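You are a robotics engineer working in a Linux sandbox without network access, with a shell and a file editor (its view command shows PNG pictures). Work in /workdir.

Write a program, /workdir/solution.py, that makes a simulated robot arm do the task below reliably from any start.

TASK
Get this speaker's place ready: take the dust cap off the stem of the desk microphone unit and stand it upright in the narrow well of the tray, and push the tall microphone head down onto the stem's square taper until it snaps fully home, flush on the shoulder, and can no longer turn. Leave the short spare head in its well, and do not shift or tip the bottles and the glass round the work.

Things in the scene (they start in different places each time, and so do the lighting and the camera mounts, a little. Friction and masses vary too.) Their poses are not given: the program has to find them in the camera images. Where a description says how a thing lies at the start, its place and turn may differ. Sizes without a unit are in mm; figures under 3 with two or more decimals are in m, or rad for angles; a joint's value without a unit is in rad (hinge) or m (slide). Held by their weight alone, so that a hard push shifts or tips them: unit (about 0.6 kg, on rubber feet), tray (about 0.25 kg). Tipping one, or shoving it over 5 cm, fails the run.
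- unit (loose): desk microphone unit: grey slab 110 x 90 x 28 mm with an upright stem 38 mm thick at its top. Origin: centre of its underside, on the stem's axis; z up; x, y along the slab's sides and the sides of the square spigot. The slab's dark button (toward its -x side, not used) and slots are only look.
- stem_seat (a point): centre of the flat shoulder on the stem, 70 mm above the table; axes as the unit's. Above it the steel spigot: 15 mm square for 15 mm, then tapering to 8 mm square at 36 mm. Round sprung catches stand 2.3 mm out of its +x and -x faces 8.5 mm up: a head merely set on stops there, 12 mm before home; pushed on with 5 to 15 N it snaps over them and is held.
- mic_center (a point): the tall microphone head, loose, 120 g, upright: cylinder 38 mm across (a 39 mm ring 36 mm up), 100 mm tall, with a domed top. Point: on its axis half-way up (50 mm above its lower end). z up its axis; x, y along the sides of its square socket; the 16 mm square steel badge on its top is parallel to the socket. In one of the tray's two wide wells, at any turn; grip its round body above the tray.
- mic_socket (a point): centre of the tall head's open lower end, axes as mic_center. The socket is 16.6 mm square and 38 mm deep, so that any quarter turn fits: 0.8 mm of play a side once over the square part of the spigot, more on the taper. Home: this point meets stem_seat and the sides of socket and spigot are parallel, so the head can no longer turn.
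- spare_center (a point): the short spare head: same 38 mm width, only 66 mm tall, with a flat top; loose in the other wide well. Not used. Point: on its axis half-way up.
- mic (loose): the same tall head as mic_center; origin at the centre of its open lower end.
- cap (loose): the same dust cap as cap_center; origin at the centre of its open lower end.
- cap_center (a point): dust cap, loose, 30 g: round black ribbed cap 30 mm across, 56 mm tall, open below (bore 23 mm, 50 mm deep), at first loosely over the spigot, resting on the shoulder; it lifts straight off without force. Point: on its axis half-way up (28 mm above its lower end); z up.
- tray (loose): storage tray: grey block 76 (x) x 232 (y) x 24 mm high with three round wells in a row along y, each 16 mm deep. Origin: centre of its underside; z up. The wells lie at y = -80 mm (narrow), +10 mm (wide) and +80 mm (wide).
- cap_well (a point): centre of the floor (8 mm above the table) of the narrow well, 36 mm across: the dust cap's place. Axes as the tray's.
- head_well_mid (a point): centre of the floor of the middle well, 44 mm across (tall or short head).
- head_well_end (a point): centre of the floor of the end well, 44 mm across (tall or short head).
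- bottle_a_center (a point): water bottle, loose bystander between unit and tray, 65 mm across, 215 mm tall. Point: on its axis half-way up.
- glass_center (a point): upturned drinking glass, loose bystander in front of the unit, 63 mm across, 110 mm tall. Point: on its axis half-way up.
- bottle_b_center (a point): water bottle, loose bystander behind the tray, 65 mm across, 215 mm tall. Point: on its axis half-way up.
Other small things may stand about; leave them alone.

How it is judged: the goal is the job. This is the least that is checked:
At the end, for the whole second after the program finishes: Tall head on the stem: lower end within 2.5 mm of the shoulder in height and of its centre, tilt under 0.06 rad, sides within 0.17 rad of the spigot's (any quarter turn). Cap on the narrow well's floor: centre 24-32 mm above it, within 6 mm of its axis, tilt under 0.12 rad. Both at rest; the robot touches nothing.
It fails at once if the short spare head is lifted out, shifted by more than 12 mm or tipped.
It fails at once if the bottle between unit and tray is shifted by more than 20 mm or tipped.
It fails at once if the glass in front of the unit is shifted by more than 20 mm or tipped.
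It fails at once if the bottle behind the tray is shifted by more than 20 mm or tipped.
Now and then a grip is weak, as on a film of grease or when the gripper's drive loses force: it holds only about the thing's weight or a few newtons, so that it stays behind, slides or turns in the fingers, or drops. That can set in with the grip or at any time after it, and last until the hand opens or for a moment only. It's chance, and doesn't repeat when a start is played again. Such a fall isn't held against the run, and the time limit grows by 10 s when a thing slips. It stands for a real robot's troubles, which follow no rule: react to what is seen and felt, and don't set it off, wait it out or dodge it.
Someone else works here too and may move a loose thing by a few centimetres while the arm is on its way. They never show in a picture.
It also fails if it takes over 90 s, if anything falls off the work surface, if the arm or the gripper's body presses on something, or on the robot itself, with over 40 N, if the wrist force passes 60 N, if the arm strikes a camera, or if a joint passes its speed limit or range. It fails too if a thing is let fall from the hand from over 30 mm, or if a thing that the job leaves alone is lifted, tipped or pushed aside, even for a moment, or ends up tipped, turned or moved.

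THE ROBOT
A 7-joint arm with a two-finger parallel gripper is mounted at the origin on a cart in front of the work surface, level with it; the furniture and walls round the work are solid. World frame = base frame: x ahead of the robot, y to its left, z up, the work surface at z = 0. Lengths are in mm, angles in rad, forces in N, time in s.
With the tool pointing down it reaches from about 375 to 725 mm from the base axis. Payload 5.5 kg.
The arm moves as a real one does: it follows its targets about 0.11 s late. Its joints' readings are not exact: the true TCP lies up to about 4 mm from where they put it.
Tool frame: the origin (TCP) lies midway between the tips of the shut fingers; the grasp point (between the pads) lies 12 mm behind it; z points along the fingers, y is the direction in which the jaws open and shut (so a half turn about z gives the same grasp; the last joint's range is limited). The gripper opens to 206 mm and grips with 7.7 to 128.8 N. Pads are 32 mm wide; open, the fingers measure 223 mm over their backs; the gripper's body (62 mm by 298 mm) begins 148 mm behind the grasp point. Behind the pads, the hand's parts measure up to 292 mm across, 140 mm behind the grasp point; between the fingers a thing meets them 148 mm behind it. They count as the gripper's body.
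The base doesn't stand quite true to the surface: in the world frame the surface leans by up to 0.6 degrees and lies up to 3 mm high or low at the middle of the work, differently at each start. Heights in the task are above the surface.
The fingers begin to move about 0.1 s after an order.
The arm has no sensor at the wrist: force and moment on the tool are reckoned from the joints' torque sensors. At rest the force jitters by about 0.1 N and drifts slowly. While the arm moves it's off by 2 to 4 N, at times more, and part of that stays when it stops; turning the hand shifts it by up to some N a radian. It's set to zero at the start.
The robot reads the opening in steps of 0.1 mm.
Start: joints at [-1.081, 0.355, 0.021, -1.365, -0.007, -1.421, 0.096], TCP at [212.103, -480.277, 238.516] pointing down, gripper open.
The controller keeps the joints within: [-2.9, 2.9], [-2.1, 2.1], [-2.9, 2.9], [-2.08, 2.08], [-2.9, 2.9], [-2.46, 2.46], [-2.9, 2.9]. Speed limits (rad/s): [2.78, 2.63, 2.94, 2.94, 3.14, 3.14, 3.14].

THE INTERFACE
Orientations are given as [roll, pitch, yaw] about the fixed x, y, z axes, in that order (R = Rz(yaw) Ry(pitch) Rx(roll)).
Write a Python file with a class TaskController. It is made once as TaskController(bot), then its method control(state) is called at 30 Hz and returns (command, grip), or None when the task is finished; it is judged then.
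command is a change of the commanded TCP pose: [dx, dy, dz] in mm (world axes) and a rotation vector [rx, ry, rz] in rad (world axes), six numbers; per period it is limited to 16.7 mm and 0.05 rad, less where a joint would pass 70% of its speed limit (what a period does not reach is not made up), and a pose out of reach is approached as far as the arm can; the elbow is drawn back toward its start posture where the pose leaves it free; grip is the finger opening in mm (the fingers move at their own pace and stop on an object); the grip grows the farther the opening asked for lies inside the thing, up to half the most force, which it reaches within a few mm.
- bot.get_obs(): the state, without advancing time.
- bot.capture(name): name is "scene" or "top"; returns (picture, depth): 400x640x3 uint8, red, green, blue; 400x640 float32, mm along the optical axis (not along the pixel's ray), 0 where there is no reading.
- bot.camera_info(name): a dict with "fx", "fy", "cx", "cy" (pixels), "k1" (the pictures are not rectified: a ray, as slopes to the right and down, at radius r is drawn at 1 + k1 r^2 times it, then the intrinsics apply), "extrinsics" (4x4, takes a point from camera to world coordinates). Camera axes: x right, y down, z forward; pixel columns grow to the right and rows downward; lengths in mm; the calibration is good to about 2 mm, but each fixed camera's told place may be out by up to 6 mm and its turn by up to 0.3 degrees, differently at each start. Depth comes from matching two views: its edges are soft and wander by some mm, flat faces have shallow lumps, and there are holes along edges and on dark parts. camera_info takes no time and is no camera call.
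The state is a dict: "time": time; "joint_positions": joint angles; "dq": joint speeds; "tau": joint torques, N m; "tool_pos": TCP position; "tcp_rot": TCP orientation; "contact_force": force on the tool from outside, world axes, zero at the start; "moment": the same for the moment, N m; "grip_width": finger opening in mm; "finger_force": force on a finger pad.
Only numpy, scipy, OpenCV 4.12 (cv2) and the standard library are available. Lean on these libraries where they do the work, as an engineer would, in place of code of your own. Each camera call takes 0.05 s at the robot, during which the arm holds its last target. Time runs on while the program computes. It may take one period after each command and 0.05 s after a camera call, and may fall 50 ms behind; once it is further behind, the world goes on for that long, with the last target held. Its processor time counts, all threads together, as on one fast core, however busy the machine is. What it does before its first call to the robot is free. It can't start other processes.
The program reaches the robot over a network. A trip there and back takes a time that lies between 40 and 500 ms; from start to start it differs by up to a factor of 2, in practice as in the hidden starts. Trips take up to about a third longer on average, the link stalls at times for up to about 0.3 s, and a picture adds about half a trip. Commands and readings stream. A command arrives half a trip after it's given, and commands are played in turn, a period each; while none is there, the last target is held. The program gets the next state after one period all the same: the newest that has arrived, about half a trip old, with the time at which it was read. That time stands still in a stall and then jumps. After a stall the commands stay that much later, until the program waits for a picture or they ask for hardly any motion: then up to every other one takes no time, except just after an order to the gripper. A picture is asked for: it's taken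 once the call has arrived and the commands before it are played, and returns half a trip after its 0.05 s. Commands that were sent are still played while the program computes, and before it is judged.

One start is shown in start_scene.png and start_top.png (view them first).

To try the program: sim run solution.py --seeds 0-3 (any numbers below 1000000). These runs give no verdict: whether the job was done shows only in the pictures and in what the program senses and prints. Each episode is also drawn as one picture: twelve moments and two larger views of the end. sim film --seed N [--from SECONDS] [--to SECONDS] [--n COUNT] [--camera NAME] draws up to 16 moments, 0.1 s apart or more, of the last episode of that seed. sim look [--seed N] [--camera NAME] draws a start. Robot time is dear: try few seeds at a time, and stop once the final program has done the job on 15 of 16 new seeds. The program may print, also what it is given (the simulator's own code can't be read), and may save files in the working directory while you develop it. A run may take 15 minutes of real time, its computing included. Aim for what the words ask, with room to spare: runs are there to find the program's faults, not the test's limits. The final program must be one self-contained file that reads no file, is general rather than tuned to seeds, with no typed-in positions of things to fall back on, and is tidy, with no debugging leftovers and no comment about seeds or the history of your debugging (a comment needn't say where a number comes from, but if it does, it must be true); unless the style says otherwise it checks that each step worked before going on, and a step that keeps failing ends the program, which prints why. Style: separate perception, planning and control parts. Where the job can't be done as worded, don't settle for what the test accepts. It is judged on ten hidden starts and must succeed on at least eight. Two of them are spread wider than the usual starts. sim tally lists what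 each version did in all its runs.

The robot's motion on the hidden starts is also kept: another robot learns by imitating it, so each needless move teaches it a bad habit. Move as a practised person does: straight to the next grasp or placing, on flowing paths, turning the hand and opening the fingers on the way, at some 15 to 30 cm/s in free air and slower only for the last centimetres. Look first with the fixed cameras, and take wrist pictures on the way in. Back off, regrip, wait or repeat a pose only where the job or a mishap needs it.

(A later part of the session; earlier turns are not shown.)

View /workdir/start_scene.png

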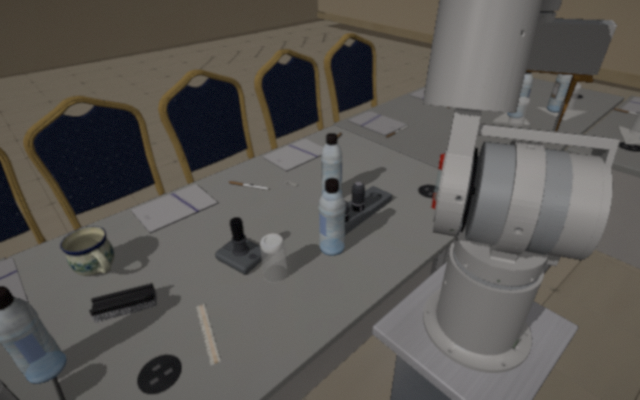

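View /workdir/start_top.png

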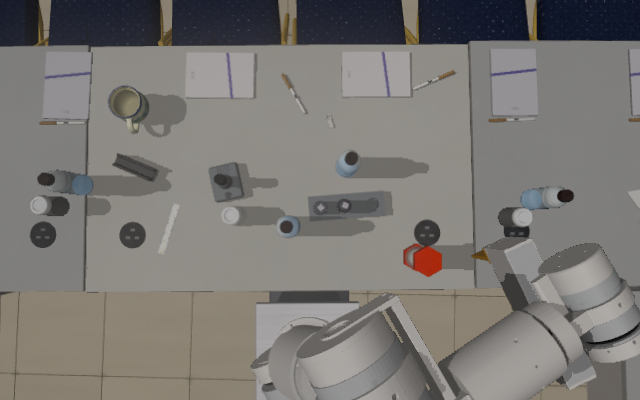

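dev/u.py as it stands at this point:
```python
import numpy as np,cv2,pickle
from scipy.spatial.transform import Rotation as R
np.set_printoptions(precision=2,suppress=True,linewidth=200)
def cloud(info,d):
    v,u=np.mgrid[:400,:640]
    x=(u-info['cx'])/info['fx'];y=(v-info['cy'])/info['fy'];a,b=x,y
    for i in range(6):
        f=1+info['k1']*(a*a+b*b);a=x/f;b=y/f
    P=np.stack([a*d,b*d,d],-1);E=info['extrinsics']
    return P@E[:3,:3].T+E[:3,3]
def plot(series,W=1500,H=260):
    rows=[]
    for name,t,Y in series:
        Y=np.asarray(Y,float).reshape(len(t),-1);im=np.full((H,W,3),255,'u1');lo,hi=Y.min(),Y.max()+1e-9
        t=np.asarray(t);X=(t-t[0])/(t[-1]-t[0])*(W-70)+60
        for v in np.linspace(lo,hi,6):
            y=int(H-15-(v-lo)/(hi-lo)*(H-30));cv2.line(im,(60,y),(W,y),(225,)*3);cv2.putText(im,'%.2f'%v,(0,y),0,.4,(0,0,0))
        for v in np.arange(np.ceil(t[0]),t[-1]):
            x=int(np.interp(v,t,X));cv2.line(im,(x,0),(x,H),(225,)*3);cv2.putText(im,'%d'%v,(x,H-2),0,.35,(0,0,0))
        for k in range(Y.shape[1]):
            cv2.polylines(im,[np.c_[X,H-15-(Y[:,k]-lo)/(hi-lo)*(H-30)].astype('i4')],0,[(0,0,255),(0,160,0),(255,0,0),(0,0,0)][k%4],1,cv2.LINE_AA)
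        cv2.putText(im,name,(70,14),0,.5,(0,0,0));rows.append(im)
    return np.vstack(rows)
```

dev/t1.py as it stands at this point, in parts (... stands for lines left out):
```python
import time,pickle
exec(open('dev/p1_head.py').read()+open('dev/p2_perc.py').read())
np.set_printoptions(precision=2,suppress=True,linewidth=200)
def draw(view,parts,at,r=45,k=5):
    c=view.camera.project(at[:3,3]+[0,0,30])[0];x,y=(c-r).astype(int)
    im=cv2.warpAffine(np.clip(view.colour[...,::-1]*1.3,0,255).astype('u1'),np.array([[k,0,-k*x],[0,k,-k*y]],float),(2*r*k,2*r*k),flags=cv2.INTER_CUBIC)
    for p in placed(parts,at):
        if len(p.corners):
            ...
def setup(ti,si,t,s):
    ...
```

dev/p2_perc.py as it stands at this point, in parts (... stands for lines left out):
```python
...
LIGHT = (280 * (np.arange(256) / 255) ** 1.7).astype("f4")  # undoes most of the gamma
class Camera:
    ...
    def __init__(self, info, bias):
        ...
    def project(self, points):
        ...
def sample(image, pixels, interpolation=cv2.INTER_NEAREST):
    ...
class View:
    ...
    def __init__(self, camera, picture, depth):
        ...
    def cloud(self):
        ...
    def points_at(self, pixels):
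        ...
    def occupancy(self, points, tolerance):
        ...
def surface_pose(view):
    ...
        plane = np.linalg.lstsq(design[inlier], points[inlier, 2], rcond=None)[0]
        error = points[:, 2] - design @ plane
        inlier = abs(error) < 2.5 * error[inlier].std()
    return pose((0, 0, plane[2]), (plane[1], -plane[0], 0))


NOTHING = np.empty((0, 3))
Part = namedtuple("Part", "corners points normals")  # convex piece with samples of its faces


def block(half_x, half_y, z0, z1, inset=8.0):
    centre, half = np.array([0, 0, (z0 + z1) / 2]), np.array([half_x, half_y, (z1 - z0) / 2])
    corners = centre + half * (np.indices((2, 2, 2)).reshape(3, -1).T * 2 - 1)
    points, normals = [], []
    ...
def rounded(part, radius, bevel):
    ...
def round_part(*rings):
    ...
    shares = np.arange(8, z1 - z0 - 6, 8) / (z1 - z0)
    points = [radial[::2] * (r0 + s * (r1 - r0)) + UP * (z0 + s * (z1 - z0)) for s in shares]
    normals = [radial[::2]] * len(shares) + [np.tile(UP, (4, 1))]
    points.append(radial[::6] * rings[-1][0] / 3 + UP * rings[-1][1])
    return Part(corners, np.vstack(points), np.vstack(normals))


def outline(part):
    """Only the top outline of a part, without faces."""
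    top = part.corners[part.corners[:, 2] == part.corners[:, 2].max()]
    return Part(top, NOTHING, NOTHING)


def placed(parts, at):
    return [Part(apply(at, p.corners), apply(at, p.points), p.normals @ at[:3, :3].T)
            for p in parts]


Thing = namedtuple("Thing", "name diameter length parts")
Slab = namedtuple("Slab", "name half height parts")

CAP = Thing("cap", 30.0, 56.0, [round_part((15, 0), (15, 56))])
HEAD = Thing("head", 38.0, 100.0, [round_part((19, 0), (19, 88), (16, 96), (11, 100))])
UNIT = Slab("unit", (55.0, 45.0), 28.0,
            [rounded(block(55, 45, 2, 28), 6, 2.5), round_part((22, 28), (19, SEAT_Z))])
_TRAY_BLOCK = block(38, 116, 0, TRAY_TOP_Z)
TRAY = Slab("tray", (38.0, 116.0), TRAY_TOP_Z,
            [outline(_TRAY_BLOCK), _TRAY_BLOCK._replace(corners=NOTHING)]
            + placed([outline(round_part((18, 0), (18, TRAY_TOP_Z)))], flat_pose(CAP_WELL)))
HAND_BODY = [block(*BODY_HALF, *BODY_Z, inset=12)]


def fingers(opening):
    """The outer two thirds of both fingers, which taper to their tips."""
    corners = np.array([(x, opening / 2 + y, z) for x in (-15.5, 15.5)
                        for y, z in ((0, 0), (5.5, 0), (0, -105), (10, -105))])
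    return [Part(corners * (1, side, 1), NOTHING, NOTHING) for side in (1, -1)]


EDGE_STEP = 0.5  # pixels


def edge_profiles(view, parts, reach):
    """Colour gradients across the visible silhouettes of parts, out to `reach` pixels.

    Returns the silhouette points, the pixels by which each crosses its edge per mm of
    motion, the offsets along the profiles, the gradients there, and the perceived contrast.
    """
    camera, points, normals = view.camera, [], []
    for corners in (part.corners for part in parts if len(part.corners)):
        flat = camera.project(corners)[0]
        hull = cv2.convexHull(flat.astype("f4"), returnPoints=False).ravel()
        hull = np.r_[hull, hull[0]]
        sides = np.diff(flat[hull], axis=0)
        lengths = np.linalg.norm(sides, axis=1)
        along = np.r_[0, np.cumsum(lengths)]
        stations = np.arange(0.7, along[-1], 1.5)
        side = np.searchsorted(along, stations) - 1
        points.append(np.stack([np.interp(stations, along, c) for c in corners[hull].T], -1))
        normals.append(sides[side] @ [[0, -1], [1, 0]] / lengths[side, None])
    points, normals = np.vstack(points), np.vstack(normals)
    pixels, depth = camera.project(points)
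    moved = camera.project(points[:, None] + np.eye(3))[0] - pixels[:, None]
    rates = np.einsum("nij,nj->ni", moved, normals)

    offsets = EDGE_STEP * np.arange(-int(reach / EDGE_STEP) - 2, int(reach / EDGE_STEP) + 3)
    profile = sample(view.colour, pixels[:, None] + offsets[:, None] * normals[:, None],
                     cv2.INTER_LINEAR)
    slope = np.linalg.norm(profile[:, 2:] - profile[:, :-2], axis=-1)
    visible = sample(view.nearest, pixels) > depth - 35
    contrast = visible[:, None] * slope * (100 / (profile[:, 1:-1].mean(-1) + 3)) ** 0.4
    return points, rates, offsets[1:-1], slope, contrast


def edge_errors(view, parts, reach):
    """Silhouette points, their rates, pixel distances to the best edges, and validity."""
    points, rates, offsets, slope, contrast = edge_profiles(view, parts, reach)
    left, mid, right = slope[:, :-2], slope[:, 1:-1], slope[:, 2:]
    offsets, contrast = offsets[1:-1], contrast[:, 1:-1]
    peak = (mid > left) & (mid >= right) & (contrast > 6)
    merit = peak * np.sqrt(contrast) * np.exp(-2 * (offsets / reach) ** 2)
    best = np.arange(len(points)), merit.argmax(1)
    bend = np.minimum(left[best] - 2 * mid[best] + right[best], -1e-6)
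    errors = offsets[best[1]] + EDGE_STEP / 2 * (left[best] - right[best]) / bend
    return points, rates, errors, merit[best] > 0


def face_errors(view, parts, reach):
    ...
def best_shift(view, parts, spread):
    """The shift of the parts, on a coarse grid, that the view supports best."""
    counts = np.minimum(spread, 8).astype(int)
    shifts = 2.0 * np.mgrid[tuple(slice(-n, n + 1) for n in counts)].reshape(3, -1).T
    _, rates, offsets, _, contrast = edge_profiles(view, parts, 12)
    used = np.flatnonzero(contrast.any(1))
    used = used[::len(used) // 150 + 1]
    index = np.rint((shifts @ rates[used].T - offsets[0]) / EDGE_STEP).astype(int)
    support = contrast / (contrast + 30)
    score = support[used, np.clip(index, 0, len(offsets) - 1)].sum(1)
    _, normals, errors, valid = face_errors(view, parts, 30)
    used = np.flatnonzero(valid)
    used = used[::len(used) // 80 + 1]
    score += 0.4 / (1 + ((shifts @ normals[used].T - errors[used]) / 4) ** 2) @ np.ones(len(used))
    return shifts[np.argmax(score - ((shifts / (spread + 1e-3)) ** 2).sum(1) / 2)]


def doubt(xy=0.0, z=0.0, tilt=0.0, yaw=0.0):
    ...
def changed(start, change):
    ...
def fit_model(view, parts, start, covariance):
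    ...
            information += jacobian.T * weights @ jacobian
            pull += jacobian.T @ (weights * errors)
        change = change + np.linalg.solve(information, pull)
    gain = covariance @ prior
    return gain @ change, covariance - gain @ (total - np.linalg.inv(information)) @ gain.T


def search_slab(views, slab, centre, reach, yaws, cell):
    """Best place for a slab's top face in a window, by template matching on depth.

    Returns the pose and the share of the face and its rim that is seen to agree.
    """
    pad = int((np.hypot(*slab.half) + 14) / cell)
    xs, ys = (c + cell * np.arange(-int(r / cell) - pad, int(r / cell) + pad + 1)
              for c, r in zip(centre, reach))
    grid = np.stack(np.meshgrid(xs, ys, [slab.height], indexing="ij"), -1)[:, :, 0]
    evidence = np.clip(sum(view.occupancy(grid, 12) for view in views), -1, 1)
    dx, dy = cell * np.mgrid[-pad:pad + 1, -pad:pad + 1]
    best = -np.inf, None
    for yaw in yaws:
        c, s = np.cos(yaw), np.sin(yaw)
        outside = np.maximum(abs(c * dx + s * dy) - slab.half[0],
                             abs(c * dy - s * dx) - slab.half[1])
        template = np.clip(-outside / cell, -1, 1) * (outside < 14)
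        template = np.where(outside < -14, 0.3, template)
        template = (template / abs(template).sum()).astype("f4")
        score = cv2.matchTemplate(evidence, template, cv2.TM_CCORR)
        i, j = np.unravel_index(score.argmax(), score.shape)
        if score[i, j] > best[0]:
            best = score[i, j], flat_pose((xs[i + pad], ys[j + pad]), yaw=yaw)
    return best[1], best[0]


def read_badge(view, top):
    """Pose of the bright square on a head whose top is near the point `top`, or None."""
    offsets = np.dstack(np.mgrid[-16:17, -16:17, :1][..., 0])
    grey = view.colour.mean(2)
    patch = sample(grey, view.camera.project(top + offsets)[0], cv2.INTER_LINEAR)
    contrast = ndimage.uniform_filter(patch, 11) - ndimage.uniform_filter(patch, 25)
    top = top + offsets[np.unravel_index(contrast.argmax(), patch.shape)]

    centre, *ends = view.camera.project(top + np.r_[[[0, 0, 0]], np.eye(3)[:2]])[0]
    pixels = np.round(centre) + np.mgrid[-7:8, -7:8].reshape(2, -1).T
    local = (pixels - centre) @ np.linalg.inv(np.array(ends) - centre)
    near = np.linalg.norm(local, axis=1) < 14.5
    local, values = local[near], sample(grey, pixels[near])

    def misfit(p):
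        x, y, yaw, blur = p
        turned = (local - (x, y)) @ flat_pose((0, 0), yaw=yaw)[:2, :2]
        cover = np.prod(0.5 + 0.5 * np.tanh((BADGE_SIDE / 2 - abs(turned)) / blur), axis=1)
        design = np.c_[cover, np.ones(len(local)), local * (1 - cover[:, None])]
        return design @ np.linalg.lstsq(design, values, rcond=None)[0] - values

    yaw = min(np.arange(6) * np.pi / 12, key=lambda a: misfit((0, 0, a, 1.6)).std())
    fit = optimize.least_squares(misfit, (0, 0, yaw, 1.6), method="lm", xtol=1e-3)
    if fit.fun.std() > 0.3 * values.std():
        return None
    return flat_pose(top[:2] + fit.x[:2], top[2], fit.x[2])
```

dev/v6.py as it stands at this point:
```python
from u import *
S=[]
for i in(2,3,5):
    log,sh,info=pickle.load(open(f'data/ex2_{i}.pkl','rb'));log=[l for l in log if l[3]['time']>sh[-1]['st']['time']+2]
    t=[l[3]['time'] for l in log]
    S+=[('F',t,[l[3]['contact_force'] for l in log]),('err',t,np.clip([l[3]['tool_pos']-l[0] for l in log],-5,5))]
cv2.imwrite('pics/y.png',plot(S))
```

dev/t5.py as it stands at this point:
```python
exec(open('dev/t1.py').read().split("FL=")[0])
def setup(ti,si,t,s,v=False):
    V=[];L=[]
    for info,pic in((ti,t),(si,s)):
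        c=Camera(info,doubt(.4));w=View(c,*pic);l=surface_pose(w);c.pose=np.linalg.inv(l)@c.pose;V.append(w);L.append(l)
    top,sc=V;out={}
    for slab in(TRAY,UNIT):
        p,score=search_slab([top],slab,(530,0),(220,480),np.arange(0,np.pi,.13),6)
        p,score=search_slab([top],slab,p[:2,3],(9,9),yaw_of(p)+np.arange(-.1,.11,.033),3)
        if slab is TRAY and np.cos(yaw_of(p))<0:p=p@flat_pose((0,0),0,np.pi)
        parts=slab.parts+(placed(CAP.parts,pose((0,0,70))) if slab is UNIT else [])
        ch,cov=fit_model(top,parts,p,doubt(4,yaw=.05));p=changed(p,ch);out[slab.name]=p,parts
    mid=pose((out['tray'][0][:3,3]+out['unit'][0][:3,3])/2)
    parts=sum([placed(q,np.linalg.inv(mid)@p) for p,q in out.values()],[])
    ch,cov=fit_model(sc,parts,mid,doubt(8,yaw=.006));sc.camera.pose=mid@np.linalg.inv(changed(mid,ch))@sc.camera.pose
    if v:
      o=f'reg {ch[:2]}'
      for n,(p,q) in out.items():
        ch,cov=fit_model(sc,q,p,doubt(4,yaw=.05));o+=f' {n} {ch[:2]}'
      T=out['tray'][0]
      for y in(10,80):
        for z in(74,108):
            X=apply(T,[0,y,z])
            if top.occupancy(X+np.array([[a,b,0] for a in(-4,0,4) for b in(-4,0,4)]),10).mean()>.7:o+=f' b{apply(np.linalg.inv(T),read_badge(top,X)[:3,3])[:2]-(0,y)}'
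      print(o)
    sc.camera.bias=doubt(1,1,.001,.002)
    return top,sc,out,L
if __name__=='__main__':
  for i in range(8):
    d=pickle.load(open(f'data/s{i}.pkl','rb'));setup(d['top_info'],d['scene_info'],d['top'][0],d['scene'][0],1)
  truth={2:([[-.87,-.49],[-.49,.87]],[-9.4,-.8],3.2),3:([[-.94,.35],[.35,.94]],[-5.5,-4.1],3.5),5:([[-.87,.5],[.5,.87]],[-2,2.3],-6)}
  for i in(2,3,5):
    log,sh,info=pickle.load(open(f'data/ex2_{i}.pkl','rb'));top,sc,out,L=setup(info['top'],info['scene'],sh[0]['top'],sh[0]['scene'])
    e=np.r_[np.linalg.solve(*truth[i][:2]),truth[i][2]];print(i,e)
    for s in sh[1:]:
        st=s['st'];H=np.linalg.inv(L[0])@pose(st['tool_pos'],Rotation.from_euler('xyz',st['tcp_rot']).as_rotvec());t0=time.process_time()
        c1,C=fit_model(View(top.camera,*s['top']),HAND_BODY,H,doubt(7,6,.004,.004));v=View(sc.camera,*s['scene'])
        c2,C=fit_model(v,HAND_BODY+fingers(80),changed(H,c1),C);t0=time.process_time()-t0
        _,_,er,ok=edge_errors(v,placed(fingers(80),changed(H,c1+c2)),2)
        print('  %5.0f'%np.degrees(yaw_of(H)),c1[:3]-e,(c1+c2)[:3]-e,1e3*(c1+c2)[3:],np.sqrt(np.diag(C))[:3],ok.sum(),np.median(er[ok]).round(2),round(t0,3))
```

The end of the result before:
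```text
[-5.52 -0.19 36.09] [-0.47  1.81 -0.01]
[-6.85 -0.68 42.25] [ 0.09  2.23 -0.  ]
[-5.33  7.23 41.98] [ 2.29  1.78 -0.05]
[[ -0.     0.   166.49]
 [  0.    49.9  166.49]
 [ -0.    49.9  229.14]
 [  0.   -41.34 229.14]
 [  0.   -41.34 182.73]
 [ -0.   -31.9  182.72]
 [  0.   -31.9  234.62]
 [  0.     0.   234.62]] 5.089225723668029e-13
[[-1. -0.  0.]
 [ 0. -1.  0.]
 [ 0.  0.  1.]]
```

```bash
cd /workdir; python3 - <<'E'
s=open('dev/p2_perc.py').read()
a=s.index('def search_slab');b=s.index('def read_badge')
s=s[:a]+'''def search_slab(views, slab, centre, reach, yaws, cell):
    """Best place for a slab's top face in a window, by template matching on depth.

    Returns the pose, the share of the face and its rim that is seen to agree, and the
    lead of that share over every clearly different place.
    """
    pad = int((np.hypot(*slab.half) + 14) / cell)
    xs, ys = (c + cell * np.arange(-int(r / cell) - pad, int(r / cell) + pad + 1)
              for c, r in zip(centre, reach))
    grid = np.stack(np.meshgrid(xs, ys, [slab.height], indexing="ij"), -1)[:, :, 0]
    evidence = np.clip(sum(view.occupancy(grid, 12) for view in views), -1, 1)
    dx, dy = cell * np.mgrid[-pad:pad + 1, -pad:pad + 1]
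    scores = []
    for yaw in yaws:
        c, s = np.cos(yaw), np.sin(yaw)
        outside = np.maximum(abs(c * dx + s * dy) - slab.half[0],
                             abs(c * dy - s * dx) - slab.half[1])
        template = np.clip(-outside / cell, -1, 1) * (outside < 14)
        template = np.where(outside < -14, 0.3, template)
        template = (template / abs(template).sum()).astype("f4")
        scores.append(cv2.matchTemplate(evidence, template, cv2.TM_CCORR))
    scores, places = np.array(scores), grid[pad:-pad, pad:-pad, :2]
    k, i, j = np.unravel_index(scores.argmax(), scores.shape)
    rivals = scores[:, np.linalg.norm(places - places[i, j], axis=-1) > 12]
    best = scores[k, i, j]
    return flat_pose(places[i, j], yaw=yaws[k]), best, best - rivals.max(initial=0)


def sighting(views, thing, at):
    """Whether an upright thing stands at a pose: near 1 yes, near -1 no, near 0 hidden."""
    votes = []
    for view in views:
        points, normals = placed(thing.parts, at)[0][1:]
        sight = view.camera.pose[:3, 3] - points
        facing = (sight * normals).sum(1) > 0.6 * np.linalg.norm(sight, axis=1)
        upper = points[:, 2] > at[2, 3] + thing.length - 25
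        votes.append(view.occupancy(points[facing & upper], 12).mean())
    return max(votes, key=abs)


'''+s[b:]
s=s.replace('''Part = namedtuple("Part", "corners points normals")  # convex piece with samples of its faces''','''# A convex piece of a model, with samples of its faces.
Part = namedtuple("Part", "corners points normals")''')
s=s.replace("HAND_BODY =","SPIGOT = Part(np.array([(x * h, y * h, SEAT_Z + z) for x in (-1, 1) for y in (-1, 1)\n                        for h, z in ((7.5, 0), (7.5, 15), (4, SPIGOT_LENGTH))]), NOTHING, NOTHING)\nHAND_BODY =")
s+='''class HeightMap:
    """Height of whatever stands on each patch of the table."""

    CELL, ORIGIN, SHAPE = 4.0, np.array([0.0, -800.0]), (260, 400)

    def __init__(self):
        self.height = np.zeros(self.SHAPE, "f4")

    def cells(self, points):
        index = np.rint((points[..., :2] - self.ORIGIN) / self.CELL).astype(int)
        index = np.clip(index, 0, np.array(self.SHAPE) - 1)
        return index[..., 0], index[..., 1]

    def update(self, view, hand, overhead):
        """An overhead view replaces what it sees; a slanting one only adds tall things."""
        cloud, kernel = view.cloud(), np.ones((7, 7), "u1")
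        valid = view.depth > 0
        x, y, z = cv2.split(cv2.transform(cloud, np.linalg.inv(hand.pose)[:3]))
        body = (z < 12 + BODY_Z[1] + 12) & (z > -300) & (abs(x) < 42) & (abs(y) < 160)
        jaws = (z < hand.below + 12) & (z > -300) & (abs(x) < 32) & (abs(y) < hand.opening / 2 + 22)
        robot = (cloud[..., 2] > 250) | (np.hypot(cloud[..., 0], cloud[..., 1]) < 230)
        valid &= cv2.dilate((valid & (robot | body | jaws)).astype("u1"), kernel) == 0
        if not overhead:
            smooth = cv2.dilate(view.depth, kernel[:5, :5]) - view.nearest < 30
            valid &= smooth & (cloud[..., 2] > 130)
        points = cloud[valid & (cloud[..., 2] > -30)]
        fresh = np.full(self.SHAPE, -np.inf, "f4")
        np.maximum.at(fresh, self.cells(points), points[:, 2])
        if overhead:
            self.height[ndimage.binary_closing(np.isfinite(fresh))] = 0
        self.height = np.maximum(self.height, fresh)

    def grown(self, margin, without=None):
        """The map with everything widened by a margin, optionally less one round thing."""
        height = self.height.copy()
        if without is not None:
            i, j = self.cells(without)
            cv2.circle(height, (int(j), int(i)), int(28 / self.CELL), 0, -1)
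        size = 2 * round(margin / self.CELL) + 1
        return cv2.dilate(height, cv2.getStructuringElement(cv2.MORPH_ELLIPSE, (size, size)))


# The hand as the cameras should see it; `below` is how far its load sticks out of it.
Hand = namedtuple("Hand", "pose opening below")


class World:
    """What the cameras tell about the table, the things on it and the true hand pose."""

    def __init__(self, bot):
        self.bot = bot
        self.cameras = {"top": Camera(bot.camera_info("top"), doubt(0.4)),
                        "scene": Camera(bot.camera_info("scene"), doubt(0.4))}
        self.map = HeightMap()
        self.views = {}
        self.table = np.eye(4)  # table frame in the robot's frame
        self.hand_error, self.hand_doubt = np.zeros(6), doubt(7, 6, 0.004, 0.004)
        self.hand_seen_at = None
        self.slabs, self.slab_doubt = {}, {}
        self.spots = {}  # thing's name: (name of the slab that carries it or None, pose on it)

    # Frames

    def from_robot(self, robot_pose):
        return changed(np.linalg.inv(self.table) @ robot_pose, self.hand_error)

    def to_robot(self, table_pose):
        return self.table @ changed(table_pose, -self.hand_error)

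    def pose_of(self, spot):
        carrier, local = spot
        return self.slabs[carrier] @ local if carrier else local

    # Looking

    def capture(self, name):
        self.views[name] = View(self.cameras[name], *self.bot.capture(name))
        return self.views[name]

    def first_look(self):
        """Find the table, the unit and the tray, and bring both cameras into one frame."""
        top, scene = self.capture("top"), self.capture("scene")
        for view in (scene, top):
            self.table = surface_pose(view)
            view.camera.pose = np.linalg.inv(self.table) @ view.camera.pose
        for slab in (TRAY, UNIT):
            place, score, _ = search_slab([top], slab, (530, 0), (240, 500),
                                          np.arange(0, np.pi, 0.13), 6)
            if score < 0.5:
                raise Failure(f"the {slab.name} is not to be seen")
            self.adopt(slab, place, [top])
        self.slabs["tray"] = max(
            (self.slabs["tray"] @ flat_pose((0, 0), yaw=turn) for turn in (0, np.pi)),
            key=lambda tray: sum(sighting([top], HEAD, tray @ spot[1]) for spot in IN_HEAD_WELLS)
            - 3 * top.occupancy(apply(tray, [[0, y, 45] for y in range(-90, -69, 4)]), 8).mean() * 0)
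        for thing in (CAP, HEAD):
            self.locate(thing)
        for slab in (TRAY, UNIT):
            self.refine(slab, top)

        middle = pose((self.slabs["tray"][:3, 3] + self.slabs["unit"][:3, 3]) / 2)
        parts = [part for slab in (TRAY, UNIT) for part in
                 placed(self.model(slab), np.linalg.inv(middle) @ self.slabs[slab.name])]
        change = fit_model(scene, parts, middle, doubt(8, yaw=0.006))[0]
        scene.camera.pose = middle @ np.linalg.inv(changed(middle, change)) @ scene.camera.pose
        scene.camera.bias = doubt(1.0, 1.0, 0.001, 0.002)

    def model(self, slab):
        """A slab's parts with those of the things known to stand on it."""
        parts = list(slab.parts)
        for thing in (CAP, HEAD):
            carrier, local = self.spots.get(thing.name, (None, None))
            if carrier == slab.name:
                parts += placed(thing.parts, local)
        return parts

    def adopt(self, slab, place, views):
        """Start a slab's estimate afresh near a rough pose."""
        yaws = yaw_of(place) + np.linspace(-0.1, 0.1, 7)
        self.slabs[slab.name] = search_slab(views, slab, place[:2, 3], (9, 9), yaws, 3)[0]
        self.slab_doubt[slab.name] = doubt(4, yaw=0.05)

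    def refine(self, slab, view):
        name = slab.name
        change, self.slab_doubt[name] = fit_model(
            view, self.model(slab), self.slabs[name], self.slab_doubt[name])
        self.slabs[name] = changed(self.slabs[name], change)

    def track(self, slab):
        """Follow a slab in the current views; False if too little of it shows to be sure."""
        views, old = list(self.views.values()), self.slabs[slab.name]
        yaws = yaw_of(old) + np.linspace(-0.48, 0.48, 13)
        place, score, lead = search_slab(views, slab, old[:2, 3], (80, 80), yaws, 4)
        stay = search_slab(views, slab, old[:2, 3], (0, 0), [yaw_of(old)], 4)[1]
        print("  track", slab.name, list(self.views), "%.2f %.2f %.3f" % (score, stay, lead), (place - old)[:2, 3])  # DEV
        if score < 0.12 or lead < 0.025:
            return False
        if score > stay + 0.04 and (gap(place, old) > 6 or abs(wrap(yaw_of(place) - yaw_of(old))) > 0.1):
            print(f"the {slab.name} has been moved")
            self.adopt(slab, place, views)
            for view in views:
                self.refine(slab, view)
        elif "top" in self.views and search_slab(
                [self.views["top"]], slab, old[:2, 3], (0, 0), [yaw_of(old)], 4)[1] > 0.6:
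            self.slab_doubt[slab.name] = self.slab_doubt[slab.name] + doubt(1.0, yaw=0.015)
            self.refine(slab, self.views["top"])
        print("    ->", (self.slabs[slab.name] - old)[:2, 3].round(1), round(np.degrees(yaw_of(self.slabs[slab.name]) - yaw_of(old)), 1))  # DEV
        return True

    def see_hand(self, view, robot_pose, opening):
        """Update the difference between the hand's true pose and the robot's reading."""
        at = self.from_robot(robot_pose)
        if self.hand_seen_at is not None:
            way = gap(at, self.hand_seen_at)
            self.hand_doubt = self.hand_doubt + doubt(0.2 + way / 250, way / 250, way / 3e5, way / 3e5)
        self.hand_seen_at = at
        parts = HAND_BODY + (fingers(opening) if view.camera is self.cameras["scene"] else [])
        change, self.hand_doubt = fit_model(view, parts, at, self.hand_doubt)
        self.hand_error = self.hand_error + change
        print("  hand", self.hand_error[:3].round(1), (1e3 * self.hand_error[3:]).round(1), np.sqrt(np.diag(self.hand_doubt))[:3].round(1))  # DEV

    def locate(self, thing):
        """Find a thing in the current overhead view; False if it is not to be seen."""
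        top = self.views["top"]
        for spot in SPOTS[thing.name]:
            if sighting([top], thing, self.pose_of(spot)) > 0.5:
                self.spots[thing.name] = spot
                if thing is HEAD:
                    self.read_head()
                return True
        return False

    def read_head(self):
        """Take the upright head's exact place and turn from its badge."""
        carrier = self.spots["head"][0]
        badge = read_badge(self.views["top"], apply(self.pose_of(self.spots["head"]), UP * HEAD.length))
        if badge is None:
            return False
        base = self.pose_of((carrier, np.eye(4)))
        self.spots["head"] = carrier, np.linalg.inv(base) @ shifted(badge, -UP * HEAD.length)
        print("  badge", self.spots["head"][1][:3, 3].round(1), np.degrees(wrap(yaw_of(self.spots["head"][1]), np.pi / 2)).round(1))  # DEV
        return True


ON_STEM = "unit", pose(UP * SEAT_Z)
IN_CAP_WELL = "tray", flat_pose(CAP_WELL, WELL_FLOOR_Z)
IN_HEAD_WELLS = [("tray", flat_pose(well, WELL_FLOOR_Z)) for well in HEAD_WELLS]
SPOTS = {"cap": [ON_STEM, IN_CAP_WELL], "head": IN_HEAD_WELLS + [ON_STEM]}


'''
s=s.replace('''
            - 3 * top.occupancy(apply(tray, [[0, y, 45] for y in range(-90, -69, 4)]), 8).mean() * 0)''',')')
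s=s.replace('''sum(sighting([top], HEAD, tray @ spot[1]) for spot in IN_HEAD_WELLS))''','''top.points_at(top.camera.project(
                apply(tray, [(x, y + dy, 75) for x, y in HEAD_WELLS for dy in (-6, 0, 6)]))[0]
            )[0][:, 2].clip(0, 70).sum())''')
open('dev/p2_perc.py','w').write(s)
E
cat > dev/p3_plan.py <<'E'
# ----------------------------------------------------------------------------------
# Planning
# ----------------------------------------------------------------------------------

TRAVEL_SPEED, TURN_SPEED = 290.0, 1.1
GRIP_HEIGHT = {"cap": 26.0, "head": 50.0}  # fingertips above the thing's lower end
POINT_DOWN = pose(rotvec=(np.pi, 0, 0))


def azimuth(at):
    return np.arctan2(at[1, 3], at[0, 3])


def hand_pose(point, yaw):
    return flat_pose(point, point[2], yaw) @ POINT_DOWN


def hand_points(opening, load=None):
    """Tool-frame samples of the undersides of the hand and its load (thing, pose)."""
    def sheet(half_x, y0, y1, z):
        xs, ys = np.linspace(-half_x, half_x, 5), np.linspace(y0, y1, int((y1 - y0) / 12) + 2)
        return np.stack(np.meshgrid(xs, ys, [z]), -1).reshape(-1, 3)

    half = opening / 2
    side = [sheet(BODY_HALF[0], 0, BODY_HALF[1], BODY_Z[1] + 5),
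            sheet(BODY_HALF[0], 0, half + 45, BODY_Z[1] + 15)]
    side += [sheet(PAD_HALF, half, half + FINGER_THICKNESS, z) for z in (0, -40, -80)]
    points = [np.vstack(side), np.vstack(side) * (1, -1, 1)]
    if load:
        points.append(apply(load[1], load[0].parts[0].corners))
    return np.vstack(points)


def headroom(height_map, grown, at, points):
    """Least height of the hand's points above a grown height map."""
    world = apply(at, points)
    return (world[:, 2] - grown[height_map.cells(world)]).min()


def crowding(height_map, poses, opening, target):
    """Cost of the hand's nearness to other things at each pose; huge where it would touch."""
    points, cost = hand_points(opening), np.zeros(len(poses))
    for margin, penalty in ((4, 100.0), (12, 3.0), (20, 1.0), (32, 0.4), (48, 0.2)):
        grown = height_map.grown(margin, without=target)
        grown[grown < TRAY_TOP_Z + 16] = -50
        cost += [penalty * (headroom(height_map, grown, at, points) < 8) for at in poses]
    return cost


def plan_yaws(height_map, now, stops, turns):
    """Hand yaws for one or two stops (point, opening), given the allowed turns between them.

    Keeps clear of other things, turns little, and prefers the hand across the arm, where
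    the top camera sees it.
    """
    def costs(point, opening, yaws):
        poses = [hand_pose(point, yaw) for yaw in yaws]
        twist = abs(yaws - azimuth(poses[0]))
        return crowding(height_map, poses, opening, point) + 0.35 * twist ** 2 + 100 * (twist > 2.4)

    step = np.pi / 24
    yaws = yaw_of(now) + step * np.arange(-30, 31)
    first = costs(*stops[0], yaws) + 0.3 * abs(yaws - yaw_of(now))
    if len(stops) == 1:
        return yaws[first.argmin()], first.min()
    later = yaws + turns[0] % step
    second = costs(*stops[1], later)
    turn = later - yaws[:, None]
    allowed = np.min([abs(turn - t) for t in turns], axis=0) < step / 2
    total = first[:, None] + second + 0.5 * abs(turn) + 1e3 * ~allowed
    return yaws[total.min(1).argmin()], total.min()


def flowing(poses, speeds, blend=0.45):
    """Poses for each control period along straight legs whose corners and ends are blended."""
    turn = Rotation.from_matrix([p[:3, :3] for p in poses])
    keys = np.c_[[p[:3, 3] for p in poses], (turn * turn[0].inv()).as_rotvec()]
    legs = np.diff(keys, axis=0)
    durations = np.maximum(np.linalg.norm(legs[:, :3], axis=1) / speeds,
                           np.linalg.norm(legs[:, 3:], axis=1) / TURN_SPEED)
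    times = np.r_[0, np.cumsum(durations + 1e-6)]
    kernel = np.convolve(np.ones(max(round(blend / DT), 1)), np.ones(5))
    clock = np.arange(2 - len(kernel), np.ceil(times[-1] / DT) + len(kernel)) * DT
    track = np.stack([np.convolve(np.interp(clock, times, column), kernel / kernel.sum(), "valid")
                      for column in keys.T], -1)
    path = np.tile(np.eye(4), (len(track), 1, 1))
    path[:, :3, 3] = track[:, :3]
    path[:, :3, :3] = (Rotation.from_rotvec(track[:, 3:]) * turn[0]).as_matrix()
    return path


def plan_transit(height_map, start, goal, points, rise=0.0):
    """Path from start to goal in one arc over whatever stands between them.

    It leaves straight up for at least `rise`, and arrives from above.
    """
    count = max(int(gap(start, goal) / 15), 2)
    shares = np.linspace(0, 1, count + 1)
    xy = start[:2, 3] + shares[:, None] * (goal[:2, 3] - start[:2, 3])
    radius = np.linalg.norm(xy, axis=1)
    xy *= np.maximum(1, min(radius[0], radius[-1], 430) / radius)[:, None]
    poses = np.tile(np.eye(4), (count + 1, 1, 1))
    poses[:, :2, 3] = xy
    poses[:, :3, :3] = Slerp([0, 1], Rotation.from_matrix([start[:3, :3], goal[:3, :3]]))(shares).as_matrix()

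    # Tall things are given more room, as they may be moved meanwhile; less so at both ends.
    near, wide = height_map.grown(16), height_map.grown(48)
    wide[wide < 140] = 0
    from_end = np.minimum(shares, 1 - shares) * gap(start, goal)
    need = np.array([max(22 - headroom(height_map, near, at, points),
                         22 - headroom(height_map, wide, at, points) if way > 30 else 0)
                     for at, way in zip(poses, from_end)])
    need[0] = max(need[0], start[2, 3] + rise)
    need[-1] = max(need[-1], goal[2, 3] + 15)
    need = ndimage.maximum_filter1d(need, 3, mode="nearest")
    profile = np.c_[np.r_[shares, 0, 1], np.r_[need, -1e3, -1e3]].astype("f4")
    hull = np.sort(cv2.convexHull(profile, returnPoints=False).ravel())[:-2]
    poses[:, 2, 3] = np.interp(shares, shares[hull], need[hull])

    climb = poses[0, 2, 3] - start[2, 3]
    speeds = np.r_[150.0 if climb < 100 else 210.0, np.full(count, TRAVEL_SPEED), 200.0]
    return flowing([start, *poses, goal], speeds)


E
cat > dev/p4_ctl.py <<'E'
# ----------------------------------------------------------------------------------
# Control
# ----------------------------------------------------------------------------------

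class Mishap(Exception):
    """A step did not work; look again and retry."""


class Arm:
    """Turns table-frame paths into commands.  Its motions are generators of commands."""

    def __init__(self, bot, world):
        self.bot, self.world = bot, world
        self.state = bot.get_obs()
        self.target = self.reading()
        self.grip = self.state["grip_width"]

    def reading(self):
        turn = Rotation.from_euler("xyz", self.state["tcp_rot"])
        return pose(self.state["tool_pos"], turn.as_rotvec())

    @property
    def commanded(self):
        return self.world.from_robot(self.target)

    @property
    def measured(self):
        return self.world.from_robot(self.reading())

    @property
    def force(self):
        return np.array(self.state["contact_force"])

    def refresh(self, settled):
        """Read the state after a pause; at rest it also shows where the target really is."""
        self.state = self.bot.get_obs()
        if settled:
            self.target = self.reading()

    def step(self, table_pose):
        target = self.world.to_robot(table_pose)
        turn = Rotation.from_matrix(target[:3, :3] @ self.target[:3, :3].T).as_rotvec()
        command = np.r_[target[:3, 3] - self.target[:3, 3], turn]
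        self.target = target
        return command

    def hold(self, seconds, until=lambda: False):
        for _ in range(round(seconds / DT)):
            if until():
                return True
            yield np.zeros(6)
        return False

    def follow(self, path, until=lambda: False, brake=0):
        """Play a path; if `until` comes true, stop within `brake` periods and return True."""
        for index, at in enumerate(path):
            if until():
                rest = np.cumsum(np.linspace(1, 0, brake + 2)[1:-1]) + index - 1
                for where in np.clip(rest, 0, len(path) - 1):
                    at = path[int(where)].copy()
                    at[:3, 3] = [np.interp(where, range(len(path)), c) for c in path[:, :3, 3].T]
                    yield self.step(at)
                return True
            yield self.step(at)
        return False

    def move(self, poses, speeds, until=lambda: False, blend=0.3):
        return (yield from self.follow(flowing([self.commanded, *poses], speeds, blend), until))


class TaskController:
    OPEN, RELEASE, SQUEEZE = 34.0, 16.0, 1.0

    def __init__(self, bot):
        self.world = World(bot)
        self.arm = Arm(bot, self.world)
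        self.load = None  # (thing, its pose in the tool frame)
        self.commands = self.job()

    def control(self, state):
        self.arm.state = state
        try:
            return next(self.commands), self.arm.grip
        except StopIteration:
            return None
        except Failure as reason:
            print(f"giving up: {reason}")
            return None

    def hand(self):
        below = apply(self.load[1], self.load[0].parts[0].corners)[:, 2].max() + 25 if self.load else 0
        return Hand(self.arm.measured, self.arm.state["grip_width"], below)

    def look(self, slab):
        world, arm = self.world, self.arm
        yield from arm.hold(0.1)
        world.views = {}
        scene = world.capture("scene")
        arm.refresh(False)
        early = arm.reading()
        top = world.capture("top")
        arm.refresh(False)
        print("%.1f look" % arm.state["time"], (early - arm.reading())[:3, 3].round(1), (arm.target - arm.reading())[:3, 3].round(1))  # DEV
        arm.refresh(True)
        world.see_hand(top, arm.reading(), arm.state["grip_width"])
        world.see_hand(scene, early, arm.state["grip_width"])
        world.map.update(top, self.hand(), True)
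        world.map.update(scene, self.hand(), False)
        for s in (UNIT, TRAY):
            world.track(s)

    def transit(self, goal, rise=0.0):
        arm = self.arm
        path = plan_transit(self.world.map, arm.commanded, goal, hand_points(arm.grip, self.load), rise)
        yield from arm.follow(path)

    def pick(self, thing, goal):
        world, arm = self.world, self.arm
        height, opening = GRIP_HEIGHT[thing.name], thing.diameter + self.OPEN
        at, to = world.pose_of(world.spots[thing.name]), world.pose_of(goal)
        if thing is HEAD:
            turns = wrap(yaw_of(to) - yaw_of(at), np.pi / 2) + np.pi / 2 * np.arange(-1, 2)
        else:
            turns = np.pi / 24 * np.arange(-18, 19)
        stops = [(apply(at, UP * height), opening), (apply(to, UP * height), thing.diameter + self.RELEASE)]
        yaw, cost = plan_yaws(world.map, arm.commanded, stops, turns)
        print("pick", thing.name, at[:3, 3].round(), yaw, cost)  # DEV
        arm.grip = opening
        yield from self.transit(hand_pose(apply(at, UP * (thing.length + 22)), yaw), 45 if thing is HEAD else 0)
        yield from self.look(None)
        at = world.pose_of(world.spots[thing.name])
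        yield from arm.move([hand_pose(apply(at, UP * (thing.length + 12)), yaw), hand_pose(apply(at, UP * height), yaw)], 110.0, blend=0.4)
        arm.grip = thing.diameter + 3
        yield from arm.hold(0.15)
        for o in (0.2, 0.5, 1, 1.5, 2, 1):
            arm.grip = thing.diameter - o
            yield from arm.hold(0.8)
            print(o, arm.state["grip_width"], arm.state["finger_force"], arm.force.round(1))
        self.load = thing, np.linalg.inv(arm.commanded) @ at
        self.load[1][1, 3] = 0
        del world.spots[thing.name]

    def place(self, thing, goal):
        world, arm = self.world, self.arm
        to = world.pose_of(goal)
        if thing is CAP:
            yaw, cost = plan_yaws(world.map, arm.commanded, [(apply(to, UP * GRIP_HEIGHT["cap"]), 46)], None)
            print("place", yaw, cost)
            turn = yaw - yaw_of(arm.commanded)
        else:
            turn = wrap(yaw_of(to) - yaw_of(arm.commanded @ self.load[1]), np.pi / 2)
        local = flat_pose((0, 0), yaw=yaw_of(arm.commanded @ self.load[1]) + turn - yaw_of(to))
        final = lambda z: shifted(world.pose_of(goal) @ local @ np.linalg.inv(self.load[1]), UP * z)
        entry = 16 if thing is CAP else 36
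        yield from self.transit(final(entry + (45 if thing is CAP else 25)), 70 if thing is CAP else 45)
        yield from self.look(None)
        f0 = arm.force
        if thing is CAP:
            yield from arm.move([final(entry + 25), final(entry + 8), final(1)], np.array([90, 70, 25.0]), lambda: (arm.force - f0)[2] > 6)
        else:
            yield from arm.move([final(entry + 15), final(entry + 5), final(16), final(3), final(-6)], np.array([60, 50, 25, 12, 3.0]), lambda: (arm.force - f0)[2] > 22)
        yield from arm.hold(0.3)
        print("placed", (arm.measured - final(0))[:3, 3].round(1), (arm.force - f0).round(1))
        arm.grip = thing.diameter + self.RELEASE
        yield from arm.hold(0.3)
        self.load = None
        world.spots[thing.name] = goal

    def job(self):
        world, arm = self.world, self.arm
        world.first_look()
        arm.refresh(True)
        world.map.update(world.views["top"], self.hand(), True)
        yield from self.pick(CAP, IN_CAP_WELL)
        yield from self.place(CAP, IN_CAP_WELL)
        yield from self.pick(HEAD, ON_STEM)
        yield from self.place(HEAD, ON_STEM)
        yield from arm.move([shifted(arm.commanded, UP * 70)], 150.0)
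E
cat > dev/rec.py <<'E'


import pickle, os
_Base = TaskController
class _Bot:
    def __init__(s, b, o): s.b = b; s.o = o
    def get_obs(s): return s.b.get_obs()
    def camera_info(s, n): return s.b.camera_info(n)
    def capture(s, n):
        r = s.b.capture(n); s.o.shots.append((n, r, s.b.get_obs(), len(s.o.log))); return r
class TaskController(_Base):
    def __init__(s, bot):
        s.log = []; s.shots = []; s.rb = bot; np.set_printoptions(suppress=True, precision=2)
        super().__init__(_Bot(bot, s))
    def control(s, st):
        try: r = super().control(st)
        except Exception:
            import traceback; print(traceback.format_exc()); r = None
        s.log.append((s.arm.commanded[:3, 3], s.arm.measured[:3, 3], s.arm.grip, st))
        if r is None:
            pickle.dump((s.log, s.shots, {c: s.rb.camera_info(c) for c in ('top', 'scene')}), open('/workdir/data/last_%d.pkl' % os.getpid(), 'wb'))
        return r
E
cat > dev/go.sh <<'E'
#!/bin/bash
cd /workdir; cat dev/p1_head.py dev/p2_perc.py dev/p3_plan.py dev/p4_ctl.py > dev/full.py
grep -v '# DEV$' dev/full.py > solution.py
cat dev/full.py $EXTRA dev/rec.py > dev/run.py
for i in "$@"; do sim run dev/run.py --seeds $i-$i | grep -v '^1 run'; mv data/last_*.pkl data/r$i.pkl 2>/dev/null; done
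E
cat > dev/pl.py <<'E'
from u import *
import sys
log=pickle.load(open(f'data/r{sys.argv[1]}.pkl','rb'))[0]
if len(sys.argv)>2: log=[l for l in log if float(sys.argv[2])<l[3]['time']<float(sys.argv[3])]
t=np.array([l[3]['time'] for l in log])
cv2.imwrite('pics/y.png',plot([('xy',t,[l[1][:2] for l in log]),('z',t,[[l[0][2],l[1][2]] for l in log]),('F',t,[l[3]['contact_force'] for l in log]),('ff,w',t,[[l[3]['finger_force'],min(80,l[3]['grip_width'])] for l in log]),('err',t,np.clip([l[1]-l[0] for l in log],-5,5))]))
E
chmod +x dev/go.sh; dev/go.sh 0; python3 dev/pl.py 0
```

View /workdir/pics/y.png

```text
seed 0: ran (37.24 s, 0.39 s of it while the program computed)
  peaks (forces smoothed over 0.04 s; joint_speed as a share of its limit): {'wrist_N': 40.5, 'joint_speed': 0.39}
  printed:
      badge [-2.2  8.7  8. ] -24.7
    pick cap [501. 191.  70.] -0.10778413201404335 0.600625461768641
    4.9 look [-0.2 -1.4  0.4] [ 0.1  0.8 -0.2]
      hand [6.8 2.1 0.5] [-0.4 -0.1  0.5] [1.1 1.8 1. ]
      hand [ 7.1  1.9 -0.8] [-2.2 -0.6  0.6] [1.  1.  0.7]
      track unit ['scene', 'top'] 0.64 0.63 0.065 [4. 0.]
        -> [0. 0.] 0.0
      track tray ['scene', 'top'] 0.80 0.77 0.099 [0. 4.]
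        -> [ 0.2 -0. ] 0.4
    0.2 29.96 4.884426235221326 [-6.4 -1.  -1. ]
    0.5 29.746 10.285002028131203 [-6.3 -0.6 -1.6]
    1 29.532 21.269522280326782 [-4.8 -0.4 -1.2]
    1.5 29.425 24.129980549809602 [-4.8 -0.4 -1.1]
    2 29.425 24.129554991099837 [-4.9 -0.4 -1. ]
    1 29.532 21.263272564306135 [-4.8 -0.4 -0.9]
    place 0.02311556188553132 0.2674441544385799
    14.2 look [ 0.   1.3 -0. ] [-0.2 -0.9 -0. ]
      hand [ 7.2  0.5 -0.6] [-1.9 -0.6  0.9] [1.1 1.  0.9]
      hand [ 6.7  0.5 -0.6] [-1.5 -0.5 -0.3] [1.  0.8 0.7]
      track unit ['scene', 'top'] 0.84 0.84 0.223 [0. 0.]
        -> [0.1 0.1] 0.2
      track tray ['scene', 'top'] 0.47 0.40 0.104 [-4.  4.]
        -> [0. 0.] 0.0
    placed [-0.1  0.2  0.8] [ 0.2 -0.1  0.6]
    pick head [546. -64.   8.] -0.6313829076123494 2.5397758325210495
    19.3 look [-0.2 -1.1  0.6] [-0.2  0.5 -1.2]
      hand [ 6.5 -0.1 -0.3] [-1.3 -0.5  0. ] [0.9 0.8 0.6]
      hand [ 6.4  0.1 -0.2] [-1.1 -0.6  0. ] [0.8 0.7 0.5]
      track unit ['scene', 'top'] 0.82 0.81 0.195 [0. 4.]
        -> [-0.2  0.2] -0.0
      track tray ['scene', 'top'] 0.40 0.32 0.087 [-4.  8.]
    the tray has been moved
        -> [-1.4  1.5] -0.3
    0.2 37.878 4.462478198111057 [-1.7  1.8  9.6]
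    0.5 37.771 9.979754760861397 [-2.4  1.8  8.2]
    1 37.449999999999996 21.21829166169391 [-2.5  1.8  7.9]
    1.5 37.236 33.51072753517656 [-2.6  1.  -2. ]
    2 37.129000000000005 48.232008849536214 [-3.   0.9 -2.4]
    1 37.449999999999996 20.497019067406654 [-3.   0.8 -2.5]
    28.8 look [-0.1  0.3  0.3] [-0.2  0.   0.9]
      hand [6.7 1.8 0.5] [-1.1 -0.9  0.2] [0.9 0.8 0.6]
      hand [ 6.7  1.7 -0.3] [-1.  -0.5 -0.8] [0.8 0.7 0.5]
      track unit ['scene', 'top'] 0.67 0.64 0.167 [0. 4.]
        -> [0. 0.] 0.0
      track tray ['scene', 'top'] 0.82 0.80 0.117 [0. 4.]
        -> [ 0.4 -0.8] 0.3
    placed [ 0.1  0.3 -3.2] [-6.6  0.1 34.6]
seed 0 drawn, picture: /workdir/pics/film_14_0.png
```

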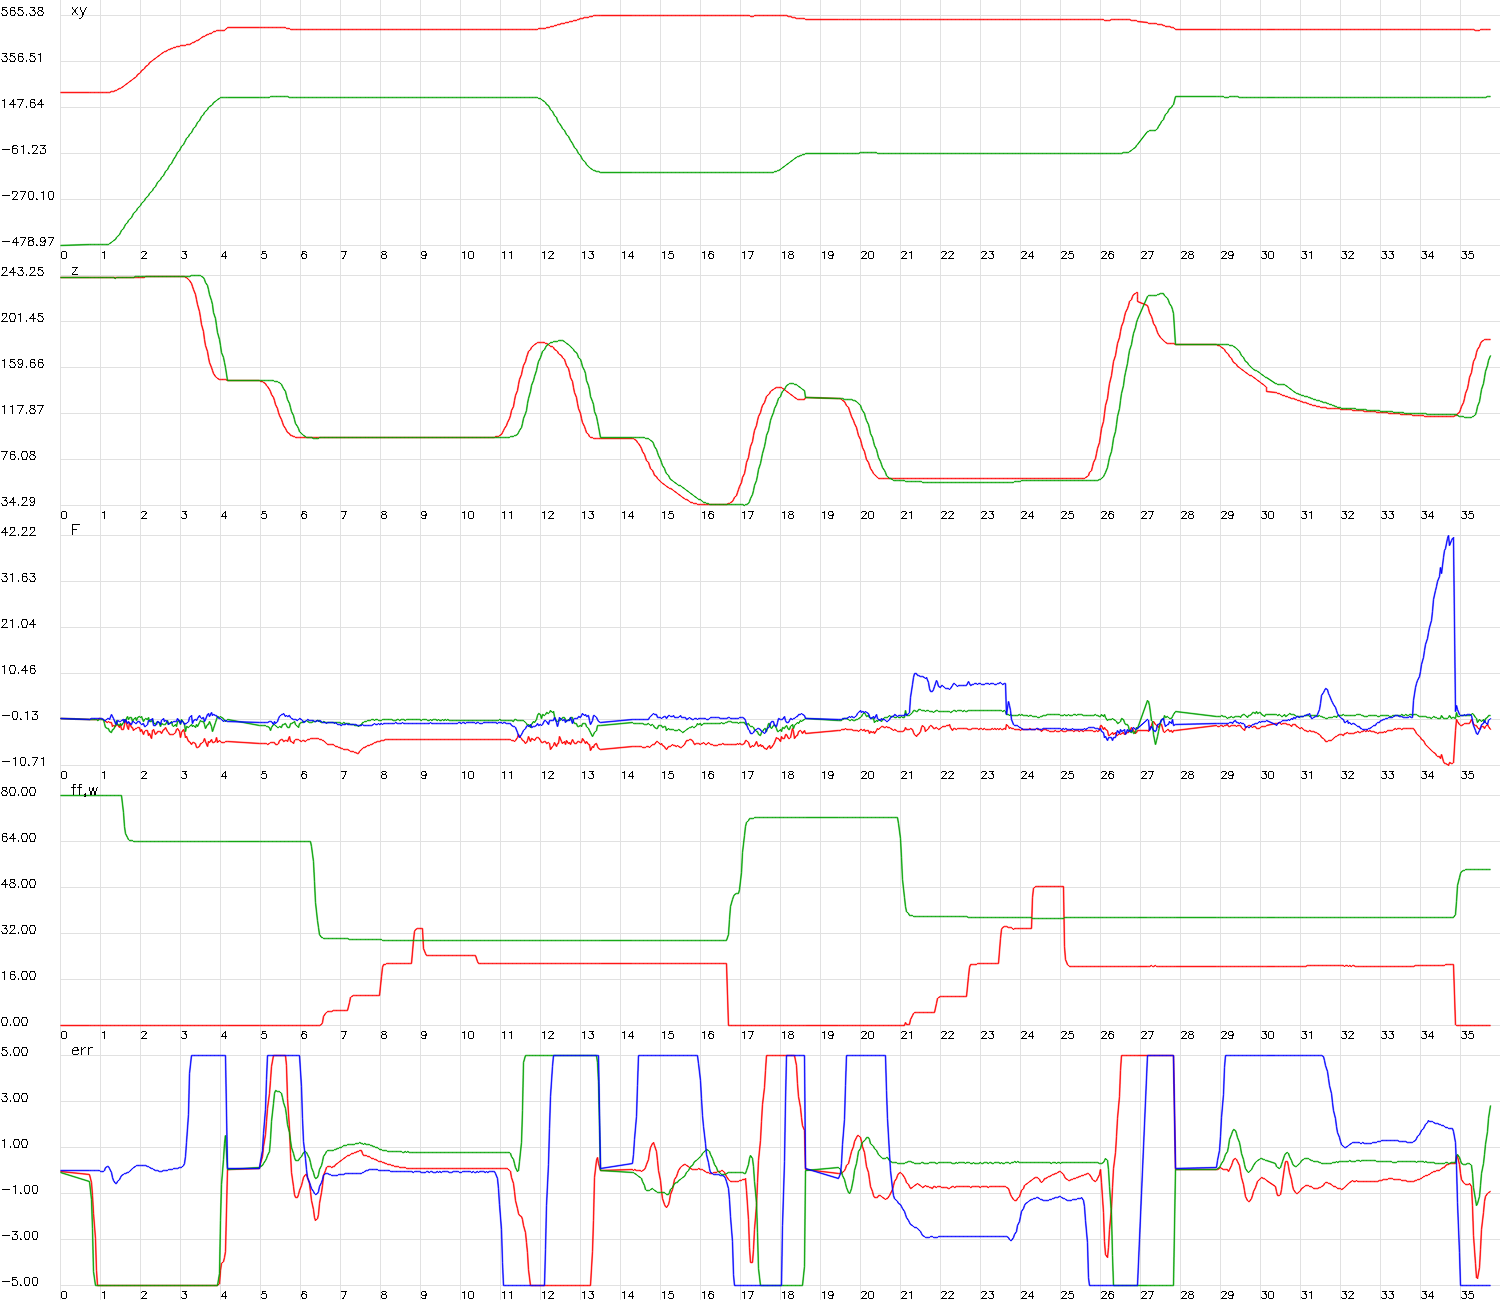

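```bash
cd /workdir; python3 - <<'E'
s=open('dev/p2_perc.py').read()
def rep(a,b):
    global s
    assert a in s,a
    s=s.replace(a,b)
rep('''# A convex piece of a model, with samples of its faces.
Part = namedtuple("Part", "corners points normals")''','''# A convex piece of a model with samples of its faces.  Where a shadow line doubles its
# outline, `lean` says which edge is the true one: +1 the inner, -1 the outer.
Part = namedtuple("Part", "corners points normals lean", defaults=(NOTHING, NOTHING, 0))''')
rep('''def outline(part):''','def outline(part, lean):')
rep("return Part(top, NOTHING, NOTHING)","return Part(top, lean=lean)")
rep("p.normals @ at[:3, :3].T)","p.normals @ at[:3, :3].T, p.lean)")
rep("outline(_TRAY_BLOCK)","outline(_TRAY_BLOCK, 1)")
rep("(18, TRAY_TOP_Z)))]","(18, TRAY_TOP_Z)), -1)]")
rep("Part(corners * (1, side, 1), NOTHING, NOTHING)","Part(corners * (1, side, 1))")
rep('''    camera, points, normals = view.camera, [], []
    for corners in (part.corners for part in parts if len(part.corners)):''','''    camera, points, normals, leans = view.camera, [], [], []
    for corners, lean in ((part.corners, part.lean) for part in parts if len(part.corners)):''')
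rep('''    points, normals = np.vstack(points), np.vstack(normals)
    pixels''','''        leans += [lean] * len(stations)
    points, normals = np.vstack(points), np.vstack(normals)
    pixels''')
rep('''** 0.4
''','''** 0.4
    behind = np.maximum.accumulate(contrast[:, ::-1], 1)[:, ::-1], np.maximum.accumulate(contrast, 1)
''')
s=s.replace('''    behind = np.maximum.accumulate(contrast[:, ::-1], 1)[:, ::-1], np.maximum.accumulate(contrast, 1)
''','')
rep("return points, rates, offsets[1:-1], slope, contrast","return points, rates, offsets[1:-1], slope, contrast, np.array(leans)")
rep("offsets, slope, contrast = edge_profiles","offsets, slope, contrast, leans = edge_profiles")
rep("_, rates, offsets, _, contrast = edge","_, rates, offsets, _, contrast, _ = edge")
rep("np.exp(-2 * (offsets / reach) ** 2)","np.exp(-2 * (offsets / reach) ** 2 - LEAN * leans[:, None] * offsets)")
rep("EDGE_STEP = 0.5","LEAN=1.0\nEDGE_STEP = 0.5")
open('dev/p2_perc.py','w').write(s)
E
cat > dev/t6.py <<'E'
exec(open('dev/t5.py').read().split("if __name__")[0])
for LEAN in(0,1,2):
  print(LEAN)
  for i in range(8):
    d=pickle.load(open(f'data/s{i}.pkl','rb'));setup(d['top_info'],d['scene_info'],d['top'][0],d['scene'][0],1)
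E
OPENBLAS_NUM_THREADS=1 python3 dev/t6.py
```

```text
0
Traceback (most recent call last):
  File "/workdir/dev/t6.py", line 5, in <module>
    d=pickle.load(open(f'data/s{i}.pkl','rb'));setup(d['top_info'],d['scene_info'],d['top'][0],d['scene'][0],1)
                                               ~~~~~^^^^^^^^^^^^^^^^^^^^^^^^^^^^^^^^^^^^^^^^^^^^^^^^^^^^^^^^^^^
  File "<string>", line 8, in setup
ValueError: too many values to unpack (expected 2)
```

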